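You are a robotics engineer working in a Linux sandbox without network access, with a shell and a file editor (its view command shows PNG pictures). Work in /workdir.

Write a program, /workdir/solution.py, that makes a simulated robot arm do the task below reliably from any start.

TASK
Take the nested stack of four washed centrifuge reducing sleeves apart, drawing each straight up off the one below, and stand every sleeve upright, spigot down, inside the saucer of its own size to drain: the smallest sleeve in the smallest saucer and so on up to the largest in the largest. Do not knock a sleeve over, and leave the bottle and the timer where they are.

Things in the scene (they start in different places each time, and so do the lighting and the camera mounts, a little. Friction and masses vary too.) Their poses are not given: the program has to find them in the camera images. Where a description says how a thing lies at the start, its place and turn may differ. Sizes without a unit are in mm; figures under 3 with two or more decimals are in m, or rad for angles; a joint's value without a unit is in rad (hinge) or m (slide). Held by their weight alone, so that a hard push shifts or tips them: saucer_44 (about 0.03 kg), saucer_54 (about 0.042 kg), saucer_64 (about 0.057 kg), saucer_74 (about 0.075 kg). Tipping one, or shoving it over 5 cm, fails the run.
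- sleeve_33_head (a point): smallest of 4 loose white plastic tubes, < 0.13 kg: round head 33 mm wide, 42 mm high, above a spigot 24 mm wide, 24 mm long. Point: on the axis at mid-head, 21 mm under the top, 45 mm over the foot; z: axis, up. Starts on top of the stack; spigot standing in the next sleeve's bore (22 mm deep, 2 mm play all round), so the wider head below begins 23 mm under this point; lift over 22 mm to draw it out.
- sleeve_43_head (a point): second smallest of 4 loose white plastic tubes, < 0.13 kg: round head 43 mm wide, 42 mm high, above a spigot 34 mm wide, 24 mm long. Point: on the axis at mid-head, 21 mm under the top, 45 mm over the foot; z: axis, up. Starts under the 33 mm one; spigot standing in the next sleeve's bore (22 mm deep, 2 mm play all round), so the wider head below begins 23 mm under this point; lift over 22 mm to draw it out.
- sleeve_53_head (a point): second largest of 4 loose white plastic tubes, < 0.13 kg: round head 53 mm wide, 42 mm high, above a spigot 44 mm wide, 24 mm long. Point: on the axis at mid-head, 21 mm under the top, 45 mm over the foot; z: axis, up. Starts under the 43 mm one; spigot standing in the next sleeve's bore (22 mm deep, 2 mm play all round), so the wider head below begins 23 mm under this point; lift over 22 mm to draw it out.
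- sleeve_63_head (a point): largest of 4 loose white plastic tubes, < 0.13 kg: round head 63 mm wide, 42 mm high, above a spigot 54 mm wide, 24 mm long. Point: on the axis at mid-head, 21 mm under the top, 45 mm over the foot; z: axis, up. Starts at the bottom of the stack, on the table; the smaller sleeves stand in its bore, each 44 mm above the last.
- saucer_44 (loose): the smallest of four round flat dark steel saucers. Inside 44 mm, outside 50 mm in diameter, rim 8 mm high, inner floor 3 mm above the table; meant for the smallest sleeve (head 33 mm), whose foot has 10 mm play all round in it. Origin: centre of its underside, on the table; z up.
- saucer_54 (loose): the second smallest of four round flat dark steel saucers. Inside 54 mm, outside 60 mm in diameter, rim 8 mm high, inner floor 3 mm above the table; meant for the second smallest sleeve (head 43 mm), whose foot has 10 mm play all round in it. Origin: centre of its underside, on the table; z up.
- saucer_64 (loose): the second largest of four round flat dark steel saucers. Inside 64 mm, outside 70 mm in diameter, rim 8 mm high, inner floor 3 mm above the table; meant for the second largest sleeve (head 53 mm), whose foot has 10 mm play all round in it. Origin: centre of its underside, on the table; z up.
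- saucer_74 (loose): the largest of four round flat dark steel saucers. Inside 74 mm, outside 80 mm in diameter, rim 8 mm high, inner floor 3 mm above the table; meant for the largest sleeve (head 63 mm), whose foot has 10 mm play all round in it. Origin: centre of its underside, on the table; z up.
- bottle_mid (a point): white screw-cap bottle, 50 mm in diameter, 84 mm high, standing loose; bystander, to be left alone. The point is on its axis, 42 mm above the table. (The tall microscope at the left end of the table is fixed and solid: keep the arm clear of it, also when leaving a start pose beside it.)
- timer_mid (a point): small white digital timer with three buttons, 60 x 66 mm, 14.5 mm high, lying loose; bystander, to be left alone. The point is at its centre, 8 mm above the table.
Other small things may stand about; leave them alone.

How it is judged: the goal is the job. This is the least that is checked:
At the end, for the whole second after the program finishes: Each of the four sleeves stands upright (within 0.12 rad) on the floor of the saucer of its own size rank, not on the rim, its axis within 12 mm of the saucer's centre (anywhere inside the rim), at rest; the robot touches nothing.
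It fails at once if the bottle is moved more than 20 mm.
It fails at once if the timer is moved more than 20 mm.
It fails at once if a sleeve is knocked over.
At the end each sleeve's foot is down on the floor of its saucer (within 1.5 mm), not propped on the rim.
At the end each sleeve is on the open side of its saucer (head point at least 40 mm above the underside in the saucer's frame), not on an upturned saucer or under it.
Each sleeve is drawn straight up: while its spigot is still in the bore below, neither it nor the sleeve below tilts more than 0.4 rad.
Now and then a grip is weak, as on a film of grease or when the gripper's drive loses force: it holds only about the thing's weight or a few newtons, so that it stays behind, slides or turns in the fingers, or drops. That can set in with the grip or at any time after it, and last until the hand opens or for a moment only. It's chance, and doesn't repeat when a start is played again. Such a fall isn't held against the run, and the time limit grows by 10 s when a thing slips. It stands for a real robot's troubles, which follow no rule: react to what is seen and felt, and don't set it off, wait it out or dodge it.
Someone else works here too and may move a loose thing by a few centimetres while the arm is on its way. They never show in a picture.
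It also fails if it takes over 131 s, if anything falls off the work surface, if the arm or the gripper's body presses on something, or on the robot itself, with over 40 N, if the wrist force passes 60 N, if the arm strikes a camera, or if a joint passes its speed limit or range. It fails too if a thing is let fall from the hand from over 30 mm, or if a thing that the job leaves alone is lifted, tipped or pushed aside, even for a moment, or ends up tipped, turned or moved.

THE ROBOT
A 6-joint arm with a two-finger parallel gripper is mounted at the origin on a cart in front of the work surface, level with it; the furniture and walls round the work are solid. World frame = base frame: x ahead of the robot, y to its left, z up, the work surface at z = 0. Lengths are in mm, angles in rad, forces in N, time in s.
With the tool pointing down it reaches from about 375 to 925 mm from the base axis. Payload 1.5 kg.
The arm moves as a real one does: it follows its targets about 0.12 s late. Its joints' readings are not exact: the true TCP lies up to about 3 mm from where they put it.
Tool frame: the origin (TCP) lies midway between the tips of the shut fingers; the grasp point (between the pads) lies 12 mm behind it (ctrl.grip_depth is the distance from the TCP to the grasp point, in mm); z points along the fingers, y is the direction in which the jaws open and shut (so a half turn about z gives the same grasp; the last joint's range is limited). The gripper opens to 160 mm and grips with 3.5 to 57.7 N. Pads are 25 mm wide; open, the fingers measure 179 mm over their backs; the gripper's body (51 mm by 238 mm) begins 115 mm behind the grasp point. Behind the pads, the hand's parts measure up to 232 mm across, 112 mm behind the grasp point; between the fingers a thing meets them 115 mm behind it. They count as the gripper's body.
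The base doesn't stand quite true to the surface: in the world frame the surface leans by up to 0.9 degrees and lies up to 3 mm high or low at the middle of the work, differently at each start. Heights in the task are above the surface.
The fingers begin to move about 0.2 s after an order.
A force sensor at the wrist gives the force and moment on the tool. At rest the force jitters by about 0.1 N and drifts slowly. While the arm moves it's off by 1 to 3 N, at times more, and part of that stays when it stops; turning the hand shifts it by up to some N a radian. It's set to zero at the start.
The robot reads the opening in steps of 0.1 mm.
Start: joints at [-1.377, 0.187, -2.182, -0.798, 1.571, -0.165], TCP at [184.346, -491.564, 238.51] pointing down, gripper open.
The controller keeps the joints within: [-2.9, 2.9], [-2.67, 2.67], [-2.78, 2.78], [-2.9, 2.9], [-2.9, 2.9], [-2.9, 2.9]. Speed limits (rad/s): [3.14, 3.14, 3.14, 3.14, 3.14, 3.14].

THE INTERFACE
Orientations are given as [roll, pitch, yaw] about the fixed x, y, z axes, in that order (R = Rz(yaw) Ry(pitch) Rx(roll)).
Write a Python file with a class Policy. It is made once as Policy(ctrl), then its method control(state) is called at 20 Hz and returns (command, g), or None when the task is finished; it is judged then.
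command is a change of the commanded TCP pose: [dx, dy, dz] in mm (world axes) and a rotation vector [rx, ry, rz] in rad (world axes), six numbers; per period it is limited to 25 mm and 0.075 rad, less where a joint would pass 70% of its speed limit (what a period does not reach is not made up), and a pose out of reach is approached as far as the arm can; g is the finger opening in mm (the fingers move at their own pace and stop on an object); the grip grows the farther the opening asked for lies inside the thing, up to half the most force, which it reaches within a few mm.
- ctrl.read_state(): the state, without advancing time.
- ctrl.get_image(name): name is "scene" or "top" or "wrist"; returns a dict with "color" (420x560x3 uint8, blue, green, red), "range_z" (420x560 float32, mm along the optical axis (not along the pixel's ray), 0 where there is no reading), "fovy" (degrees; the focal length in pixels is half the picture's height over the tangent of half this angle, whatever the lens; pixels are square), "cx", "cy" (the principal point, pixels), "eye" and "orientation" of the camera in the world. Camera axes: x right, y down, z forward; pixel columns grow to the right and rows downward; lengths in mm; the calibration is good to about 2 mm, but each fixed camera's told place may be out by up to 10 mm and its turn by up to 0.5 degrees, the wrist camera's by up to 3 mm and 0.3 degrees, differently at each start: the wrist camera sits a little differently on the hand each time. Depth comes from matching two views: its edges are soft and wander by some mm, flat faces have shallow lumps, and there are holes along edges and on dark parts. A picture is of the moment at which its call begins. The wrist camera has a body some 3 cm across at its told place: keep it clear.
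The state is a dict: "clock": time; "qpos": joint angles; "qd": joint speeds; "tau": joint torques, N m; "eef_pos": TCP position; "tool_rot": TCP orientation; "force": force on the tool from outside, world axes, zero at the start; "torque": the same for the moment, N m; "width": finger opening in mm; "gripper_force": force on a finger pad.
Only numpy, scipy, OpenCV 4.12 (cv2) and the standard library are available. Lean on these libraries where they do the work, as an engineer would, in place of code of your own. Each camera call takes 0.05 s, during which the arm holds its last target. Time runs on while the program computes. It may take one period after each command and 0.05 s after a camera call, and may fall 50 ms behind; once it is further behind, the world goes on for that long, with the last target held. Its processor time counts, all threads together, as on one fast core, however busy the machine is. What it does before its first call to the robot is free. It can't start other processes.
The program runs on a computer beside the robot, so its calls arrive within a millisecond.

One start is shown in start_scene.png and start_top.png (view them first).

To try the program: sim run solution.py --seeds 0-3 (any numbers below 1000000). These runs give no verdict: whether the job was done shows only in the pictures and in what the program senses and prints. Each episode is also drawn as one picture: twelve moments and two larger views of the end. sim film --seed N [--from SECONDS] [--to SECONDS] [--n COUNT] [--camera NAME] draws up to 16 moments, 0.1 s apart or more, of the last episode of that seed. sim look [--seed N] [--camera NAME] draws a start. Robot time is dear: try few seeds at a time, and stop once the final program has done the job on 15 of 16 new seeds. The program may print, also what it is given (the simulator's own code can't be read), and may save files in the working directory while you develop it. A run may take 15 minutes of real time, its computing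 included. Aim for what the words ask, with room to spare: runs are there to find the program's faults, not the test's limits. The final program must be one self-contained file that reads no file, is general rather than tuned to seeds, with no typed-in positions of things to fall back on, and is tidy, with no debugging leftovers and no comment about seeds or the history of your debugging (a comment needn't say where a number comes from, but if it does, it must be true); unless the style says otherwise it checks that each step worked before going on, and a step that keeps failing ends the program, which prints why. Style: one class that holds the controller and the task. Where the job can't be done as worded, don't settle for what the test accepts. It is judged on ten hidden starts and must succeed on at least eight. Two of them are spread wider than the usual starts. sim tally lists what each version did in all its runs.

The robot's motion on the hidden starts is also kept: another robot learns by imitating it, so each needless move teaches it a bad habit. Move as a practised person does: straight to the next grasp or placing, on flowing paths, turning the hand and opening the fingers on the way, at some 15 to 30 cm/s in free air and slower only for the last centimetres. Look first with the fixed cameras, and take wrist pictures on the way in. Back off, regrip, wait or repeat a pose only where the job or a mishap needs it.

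```bash
cd /workdir; ls -la; sim --help; nproc; python3 -V
```

View /workdir/start_scene.png

View /workdir/start_top.png

```text
total 784
drwxr-xr-x  3 agent agent   4096 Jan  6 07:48 .
drwxr-xr-x 23 root  root    4096 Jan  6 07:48 ..
drwxr-xr-x  2 agent agent   4096 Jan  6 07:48 pics
-rw-r--r--  1 agent agent 394333 Jan  1  1970 start_scene.png
-rw-r--r--  1 agent agent 389979 Jan  1  1970 start_top.png
usage: sim [-h] {run,look,film,tally} ...

positional arguments:
  {run,look,film,tally}

options:
  -h, --help            show this help message and exit
4
Python 3.13.15
```

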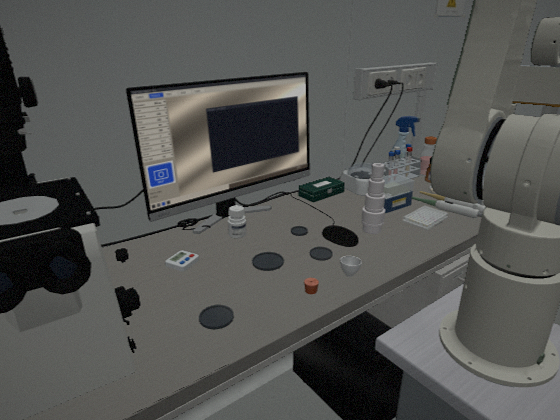

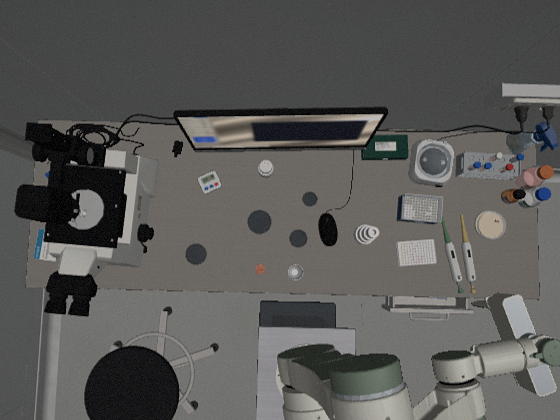

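```bash
cd /workdir; for c in run look film tally; do sim $c --help; done; for s in 1 2 3 4 5 6; do sim look --seed $s --camera top; done; ls pics; python3 -c "import matplotlib; print(matplotlib.__version__)"
```

```text
usage: sim run [-h] [--seeds SEEDS] [--film] program

positional arguments:
  program

options:
  -h, --help     show this help message and exit
  --seeds SEEDS
  --film
usage: sim look [-h] [--seed SEED] [--camera CAMERA]

options:
  -h, --help       show this help message and exit
  --seed SEED
  --camera CAMERA
usage: sim film [-h] [--seed SEED] [--from START] [--to STOP] [--n N]
                [--camera CAMERA]

options:
  -h, --help       show this help message and exit
  --seed SEED
  --from START
  --to STOP
  --n N
  --camera CAMERA
usage: sim tally [-h] [program]

positional arguments:
  program

options:
  -h, --help  show this help message and exit
picture: /workdir/pics/look_1.png
picture: /workdir/pics/look_2.png
picture: /workdir/pics/look_3.png
picture: /workdir/pics/look_4.png
picture: /workdir/pics/look_5.png
picture: /workdir/pics/look_6.png
look_1.png
look_2.png
look_3.png
look_4.png
look_5.png
look_6.png
Traceback (most recent call last):
  File "<string>", line 1, in <module>
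    import matplotlib; print(matplotlib.__version__)
    ^^^^^^^^^^^^^^^^^
ModuleNotFoundError: No module named 'matplotlib'
```

```bash
cd /workdir; mkdir -p data; cat > grab.py <<'E'
import numpy as np, pickle, time, os
class Policy:
    def __init__(s, ctrl):
        s.c=ctrl
    def control(s, st):
        d={n:s.c.get_image(n) for n in ('top','scene','wrist')}
        d['st']=st
        print(st, s.c.grip_depth, [a for a in dir(s.c) if a[0]!='_'])
        for n in ('top','scene','wrist'): print(n,{k:v for k,v in d[n].items() if k not in('color','range_z')})
        k=len(os.listdir('/workdir/data'))
        pickle.dump(d,open('/workdir/data/s%d.pkl'%k,'wb'))
        return None
E
sim run grab.py --seeds 0-1; ls data pics
python3 -c "
import cv2,numpy as np
im=[cv2.imread('pics/look_%d.png'%i) for i in range(1,7)];print(im[0].shape)
cv2.imwrite('m.png',np.vstack([np.hstack(im[i:i+2]) for i in (0,2,4)]))"
```

View /workdir/m.png

```text
seed 0: ran (1.45 s)
  peaks (forces smoothed over 0.04 s; joint_speed as a share of its limit): {'wrist_N': 0.12, 'joint_speed': 0.0}
  printed:
    {'clock': 0.0, 'qpos': array([-1.37716823,  0.18706443, -2.18974828, -0.79186974,  1.57084792,
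           -0.16520451]), 'qd': array([ 4.28290257e-05,  1.31783217e-04, -1.66841223e-03, -5.67654428e-04,
           -1.37088412e-03, -2.95303605e-04]), 'tau': array([-2.75431658e-01, -3.42801184e+01,  1.98326949e+01, -5.01014761e+00,
           -2.09875214e-02,  9.42801515e-05]), 'eef_pos': array([ 183.24348722, -485.78485656,  233.68212254]), 'tool_rot': array([-3.13921514,  0.01394552, -1.21194751]), 'force': array([0., 0., 0.]), 'torque': array([-7.85358480e-05, -1.10502447e-03,  6.68440795e-04]), 'gripper_force': 0.0, 'width': 160.00799999999998} 11.5 ['MotionError', 'get_image', 'grip_depth', 'read_state']
    top {'fovy': 47.750093325132504, 'cx': 279.60364348778023, 'cy': 211.9292655111329, 'eye': array([ 399.59180723,  121.5992048 , 1571.9777786 ]), 'orientation': array([-3.05898951,  0.00709928, -1.5709659 ])}
    scene {'fovy': 54.08593733677562, 'cx': 284.1226265327782, 'cy': 209.64422357800632, 'eye': array([-232.41011774,  667.41609658,  554.50451669]), 'orientation': array([-2.01185047,  0.03234918, -2.25954462])}
    wrist {'fovy': 50.46942990352809, 'cx': 281.2293192326033, 'cy': 207.9352635789353, 'eye': array([ 215.02968617, -556.40124685,  431.48984419]), 'orientation': array([ 2.89078523e+00,  2.38018636e-03, -2.78296432e+00])}
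seed 1: ran (1.45 s)
  peaks (forces smoothed over 0.04 s; joint_speed as a share of its limit): {'wrist_N': 0.43, 'joint_speed': 0.0}
  printed:
    {'clock': 0.0, 'qpos': array([-1.3773106 ,  0.19236463, -2.18952708, -0.79183353,  1.57075606,
           -0.16519733]), 'qd': array([-0.00044413, -0.00068421,  0.00109191, -0.00189006,  0.0004784 ,
            0.00080697]), 'tau': array([ 3.73429896e-01, -3.15880861e+01,  1.95553827e+01, -5.08662823e+00,
            1.70806606e-02,  3.51674831e-03]), 'eef_pos': array([ 183.06045797, -485.3612736 ,  231.0581609 ]), 'tool_rot': array([-3.13846444,  0.01900621, -1.21208315]), 'force': array([0., 0., 0.]), 'torque': array([0.01280786, 0.00853808, 0.00482614]), 'gripper_force': 0.0, 'width': 160.00799999999998} 11.5 ['MotionError', 'get_image', 'grip_depth', 'read_state']
    top {'fovy': 47.750093325132504, 'cx': 279.60364348778023, 'cy': 211.9292655111329, 'eye': array([ 413.41359826,  126.8255993 , 1562.66805768]), 'orientation': array([-3.09311163e+00, -2.92005330e-03, -1.58990930e+00])}
    scene {'fovy': 54.08593733677562, 'cx': 284.1226265327782, 'cy': 209.64422357800632, 'eye': array([-207.82215199,  692.02971724,  554.17307463]), 'orientation': array([-2.01492726e+00, -1.47144797e-03, -2.21865479e+00])}
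    wrist {'fovy': 50.46942990352809, 'cx': 281.2293192326033, 'cy': 207.9352635789353, 'eye': array([ 215.03418592, -556.90366264,  428.2721038 ]), 'orientation': array([ 2.88526048,  0.00321139, -2.78312367])}
2 run
data:
s0.pkl
s1.pkl

pics:
look_1.png
look_2.png
look_3.png
look_4.png
look_5.png
look_6.png
(420, 560, 3)
```

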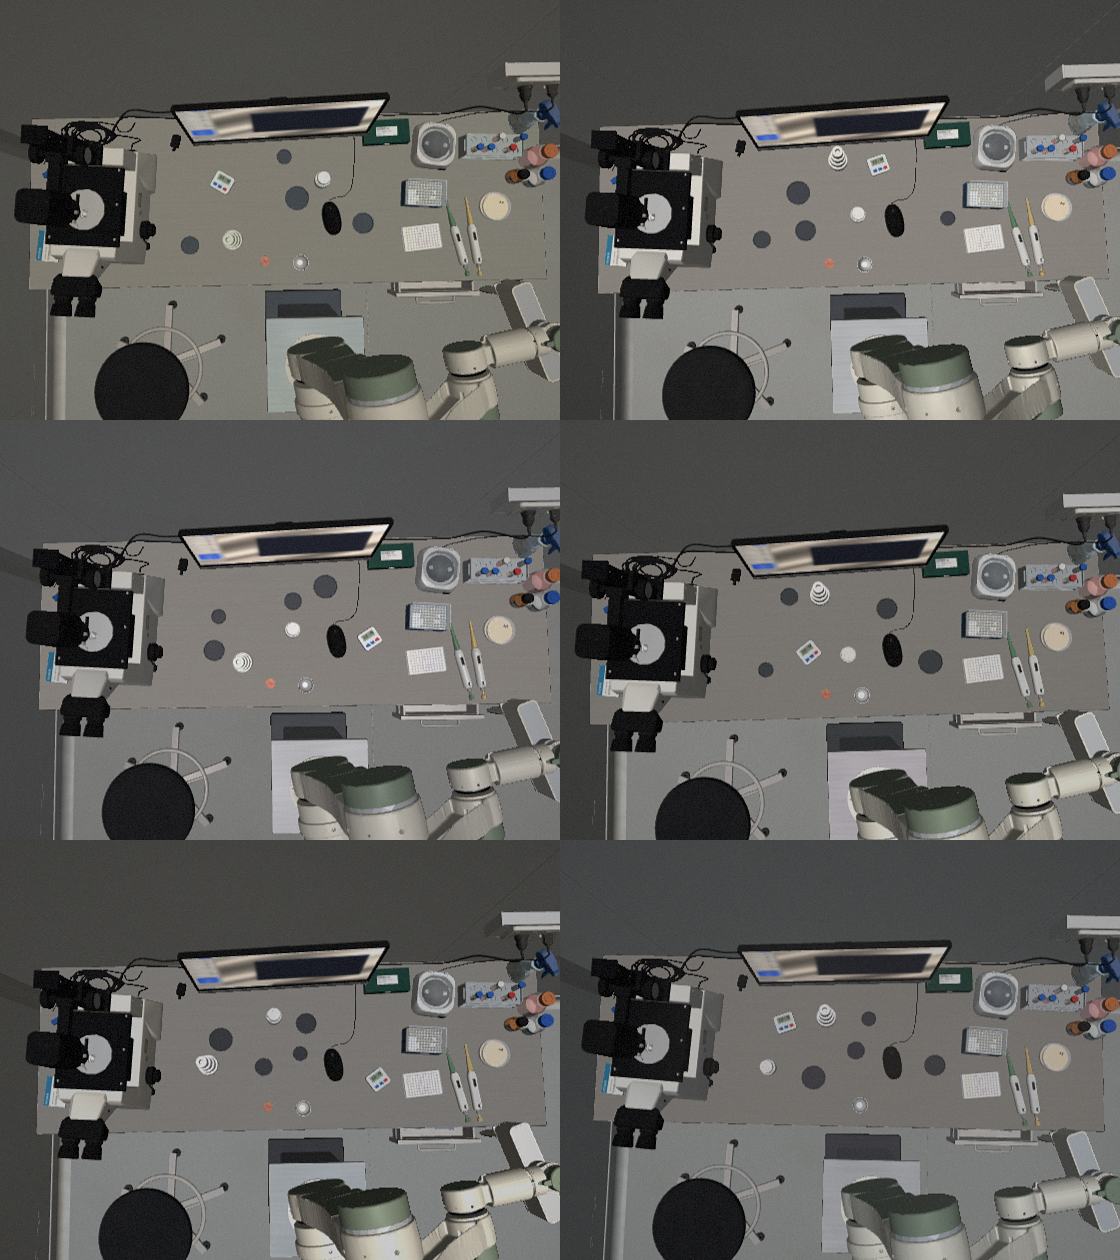

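```bash
cd /workdir; sed -i '/print(/d' grab.py; sed -i "s/        d\['st'\]=st/        d['st']=st; print(st['eef_pos'],st['tool_rot'],st['qpos'],st['width'])/" grab.py; sim run grab.py --seeds 2-15 | grep -v -e peaks -e printed; ls pics
cat > viz.py <<'E'
import numpy as np,cv2,pickle
from scipy.spatial.transform import Rotation as Ro
def cloud(im):
    h,w=im['range_z'].shape; f=h/2/np.tan(np.radians(im['fovy'])/2)
    u,v=np.meshgrid(np.arange(w),np.arange(h)); z=im['range_z']
    P=np.stack([(u-im['cx'])/f*z,(v-im['cy'])/f*z,z],-1)
    return P@Ro.from_euler('xyz',im['orientation']).as_matrix().T+im['eye']
def hv(im,lo=-20,hi=230):
    P=cloud(im); c=cv2.applyColorMap(np.clip((P[...,2]-lo)/(hi-lo)*255,0,255).astype('u1'),cv2.COLORMAP_TURBO); c[im['range_z']==0]=0; return c
def L(k): return pickle.load(open('data/s%d.pkl'%k,'rb'))
E
python3 -c "
from viz import *
d=L(2)
cv2.imwrite('m.png',np.vstack([np.hstack([d[n]['color'],hv(d[n]),hv(d[n],-20,20)]) for n in ('top','scene','wrist')]))
s=d['st'];R=Ro.from_euler('xyz',s['tool_rot']);w=d['wrist']
print(R.inv().apply(w['eye']-s['eef_pos']),(R.inv()*Ro.from_euler('xyz',w['orientation'])).as_matrix())
"
```

View /workdir/m.png

```text
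seed 2: ran (1.45 s)
    [ 184.08148995 -489.91267733  237.25584558] [-3.14053138  0.00588816 -1.21192845] [-1.37712822  0.18701803 -2.18158127 -0.79182044  1.57087486 -0.16519688] 160.00799999999998
seed 3: ran (1.45 s)
    [ 184.13995356 -489.900243    237.25889238] [-3.1404263   0.00585389 -1.21186735] [-1.37707068  0.18701763 -2.18158327 -0.79183857  1.57098411 -0.16520048] 160.00799999999998
seed 4: ran (1.45 s)
    [ 183.17617914 -485.84630144  233.71099747] [-3.13928111  0.01388118 -1.21207606] [-1.37729108  0.18706782 -2.18968397 -0.79188315  1.57079351 -0.16519896] 160.00799999999998
seed 5: ran (1.45 s)
    [ 183.17510762 -485.29635635  231.06921369] [-3.13833416  0.01895885 -1.21190713] [-1.3771395   0.19228377 -2.18961027 -0.79186116  1.57089226 -0.1652024 ] 160.00799999999998
seed 6: ran (1.45 s)
    [ 183.98438934 -489.94844178  237.25955259] [-3.14062278  0.00588813 -1.21207857] [-1.37727809  0.18701534 -2.18158219 -0.79183374  1.5707847  -0.16519662] 160.00799999999998
seed 7: ran (1.45 s)
    [ 184.01913988 -489.36932295  234.47981522] [-3.13957809  0.01114357 -1.21187162] [-1.3770846   0.19242684 -2.18157901 -0.79188637  1.5709508  -0.16520263] 160.00799999999998
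seed 8: ran (1.45 s)
    [ 183.19734097 -485.83381785  233.70736059] [-3.13926045  0.01388627 -1.21204461] [-1.37725636  0.18706614 -2.18969456 -0.79188364  1.5708131  -0.16519567] 160.00799999999998
seed 9: ran (1.45 s)
    [ 183.96446025 -489.97303635  237.27281942] [-3.14065738  0.00583339 -1.2121113 ] [-1.37731174  0.187015   -2.18157817 -0.79188907  1.57075957 -0.1651976 ] 160.00799999999998
seed 10: ran (1.45 s)
    [ 183.18744694 -485.80411846  233.68055814] [-3.13926322  0.0139578  -1.21203933] [-1.37725634  0.18706933 -2.1897448  -0.79186697  1.57079853 -0.16520077] 160.00799999999998
seed 11: ran (1.45 s)
    [ 184.05638305 -489.93237661  237.26282725] [-3.14052785  0.00584978 -1.21198898] [-1.37718851  0.18701734 -2.181585   -0.79186077  1.57088465 -0.16519668] 160.00799999999998
seed 12: ran (1.45 s)
    [ 184.07353431 -489.94136499  237.27263019] [-3.14051359  0.00579985 -1.21196899] [-1.37717112  0.18701827 -2.18158292 -0.79190652  1.57090691 -0.16519933] 160.00799999999998
seed 13: ran (1.45 s)
    [ 184.00647535 -489.9529467   237.26712866] [-3.14060371  0.00584677 -1.21204807] [-1.37725142  0.18701676 -2.18158087 -0.79187151  1.5708103  -0.1652005 ] 160.00799999999998
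seed 14: ran (1.45 s)
    [ 183.25892458 -485.85717532  233.73825886] [-3.13919669  0.01376986 -1.21197653] [-1.37719117  0.1870686  -2.18964907 -0.79194495  1.5708951  -0.16519884] 160.00799999999998
seed 15: ran (1.45 s)
    [ 184.08269143 -489.91005169  237.25441089] [-3.1405251   0.00589222 -1.21192573] [-1.37712789  0.18701699 -2.18158438 -0.79181748  1.57088037 -0.16519927] 160.00799999999998
14 run
look_1.png
look_2.png
look_3.png
look_4.png
look_5.png
look_6.png
[  74.45051424   -5.44217328 -198.64741445] [[-1.90118559e-04 -9.71969453e-01 -2.35107097e-01]
 [ 9.99999978e-01 -1.64577380e-04 -1.28258013e-04]
 [ 8.59695607e-05 -2.35107117e-01  9.71969463e-01]]
```

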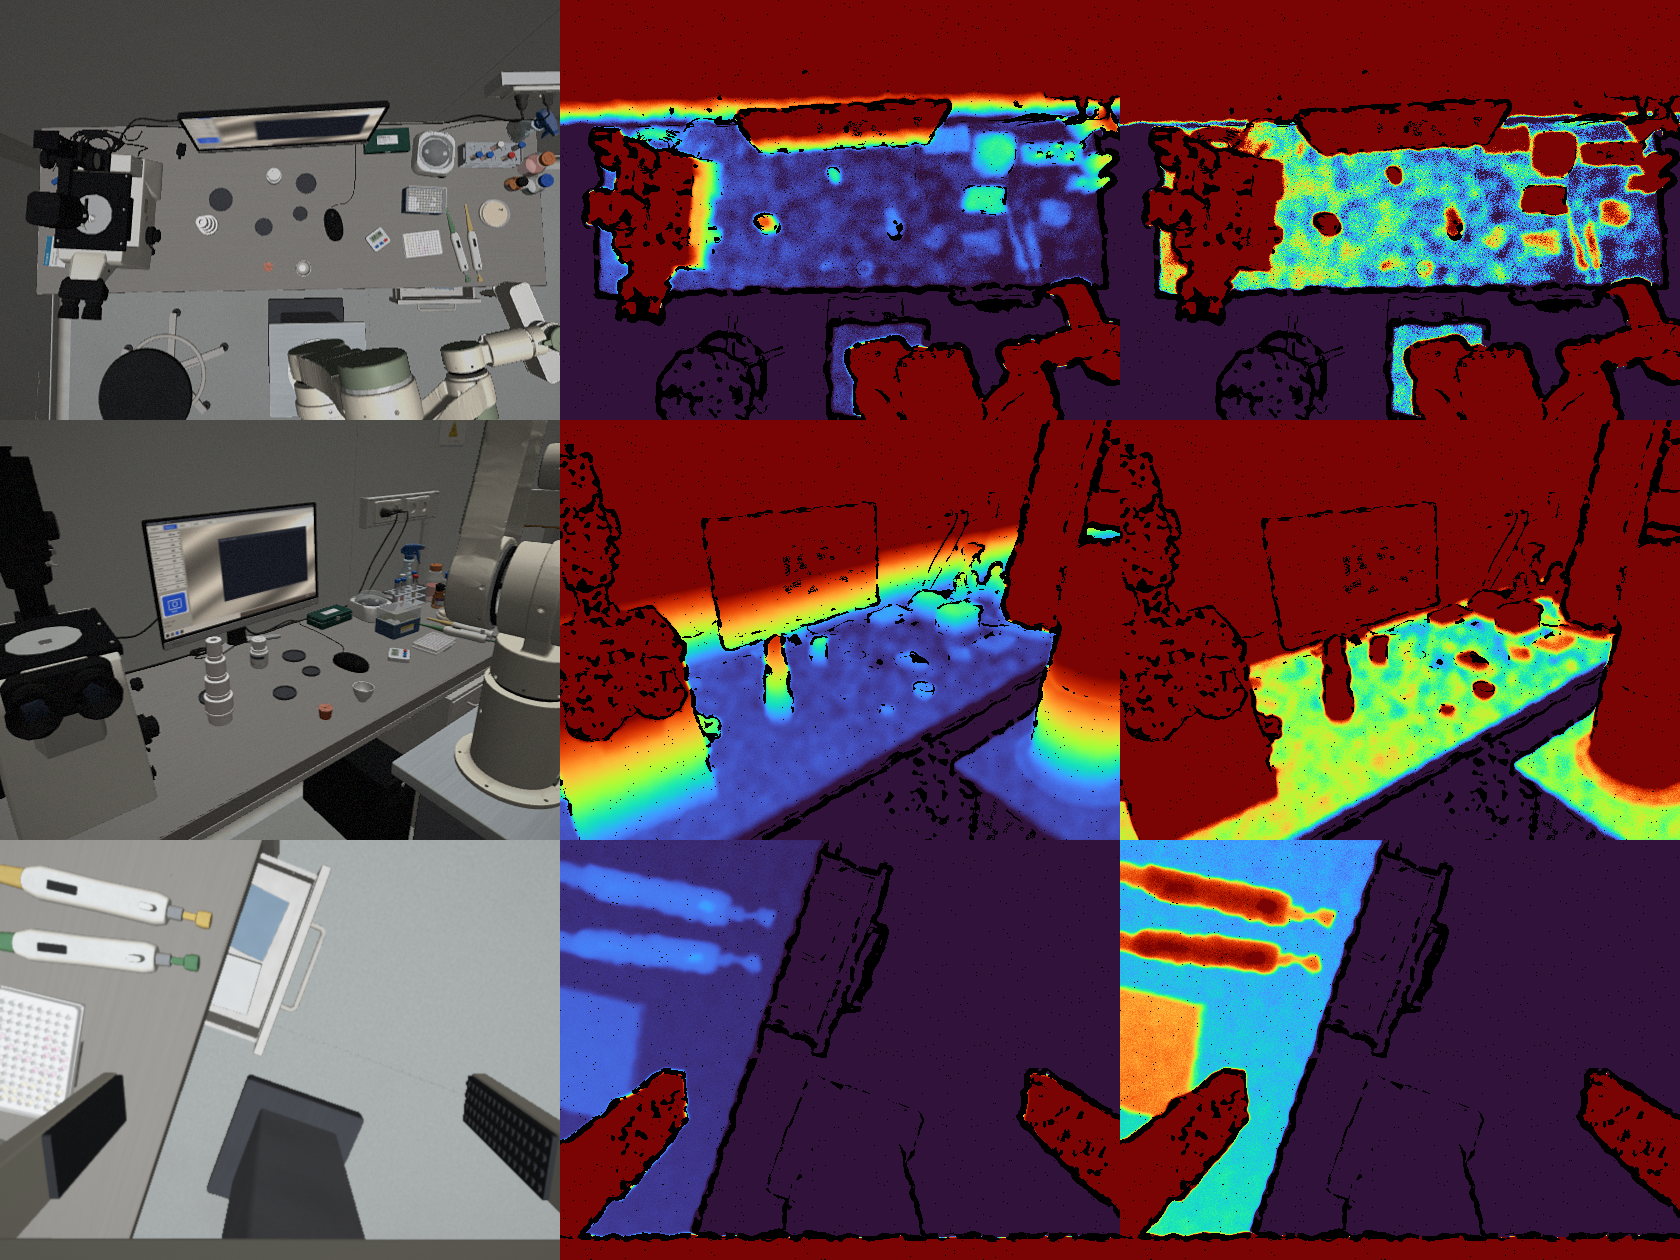

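```bash
cd /workdir; ls data; python3 -c "
from viz import *
import os
n=len(os.listdir('data'))
ims=[cv2.resize(L(k)['top']['color'][90:310,130:430],None,fx=1.5,fy=1.5) for k in range(n)]
while len(ims)%4: ims.append(ims[0]*0)
cv2.imwrite('m.png',np.vstack([np.hstack(ims[i:i+4]) for i in range(0,len(ims),4)]))
# ortho height map
d=L(2)
P=np.vstack([cloud(d[n])[d[n]['range_z']>0] for n in ('top','scene')])
H=np.full((220,400),-100.)
i=((1100-P[:,0])/5).astype(int);j=((1000-P[:,1])/5).astype(int);ok=(i>=0)&(i<220)&(j>=0)&(j<400)
np.maximum.at(H,(i[ok],j[ok]),P[ok,2])
c=cv2.applyColorMap(np.clip((H+20)/620*255,0,255).astype('u1'),cv2.COLORMAP_TURBO);c=cv2.resize(c,None,fx=4,fy=4,interpolation=0)
for x in range(0,1100,100): cv2.line(c,(0,int((1100-x)*.8)),(1600,int((1100-x)*.8)),(255,255,255));cv2.putText(c,str(x),(0,int((1100-x)*.8)),0,.5,(255,255,255))
for y in range(-1000,1000,100): cv2.line(c,(int((1000-y)*.8),0),(int((1000-y)*.8),880),(255,255,255));cv2.putText(c,str(y),(int((1000-y)*.8),870),0,.5,(255,255,255))
cv2.imwrite('m2.png',c)
for z in range(50,500,50):
  m=(abs(P[:,2]-z)<10)&(P[:,0]>600)&(P[:,0]<900)
  print(z,[ (y,int(np.percentile(P[m&(abs(P[:,1]-y)<20),0],5))) for y in range(-200,450,100) if (m&(abs(P[:,1]-y)<20)).sum()>5])
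"
```

View /workdir/m.png

View /workdir/m2.png

```text
s0.pkl
s1.pkl
s10.pkl
s11.pkl
s12.pkl
s13.pkl
s14.pkl
s15.pkl
s2.pkl
s3.pkl
s4.pkl
s5.pkl
s6.pkl
s7.pkl
s8.pkl
s9.pkl
50 [(-200, 734), (-100, 732), (0, 730), (100, 620), (200, 705), (300, 657), (400, 844)]
100 [(-100, 724), (0, 729), (100, 723), (200, 716), (300, 713), (400, 833)]
150 [(-200, 769), (-100, 730), (0, 733), (100, 731), (200, 721), (300, 722), (400, 837)]
200 [(-200, 774), (-100, 739), (0, 735), (100, 733), (200, 724), (300, 725), (400, 843)]
250 [(-200, 776), (-100, 741), (0, 738), (100, 737), (200, 727), (300, 724), (400, 844)]
300 [(-200, 774), (-100, 743), (0, 744), (100, 739), (200, 736), (300, 725), (400, 843)]
350 [(-200, 839), (-100, 747), (0, 745), (100, 738), (200, 740), (300, 730), (400, 844)]
400 [(-200, 802), (-100, 748), (0, 752), (100, 740), (200, 741), (300, 733), (400, 842)]
450 [(-200, 839), (-100, 837), (0, 842), (100, 841), (200, 847), (300, 839), (400, 844)]
```

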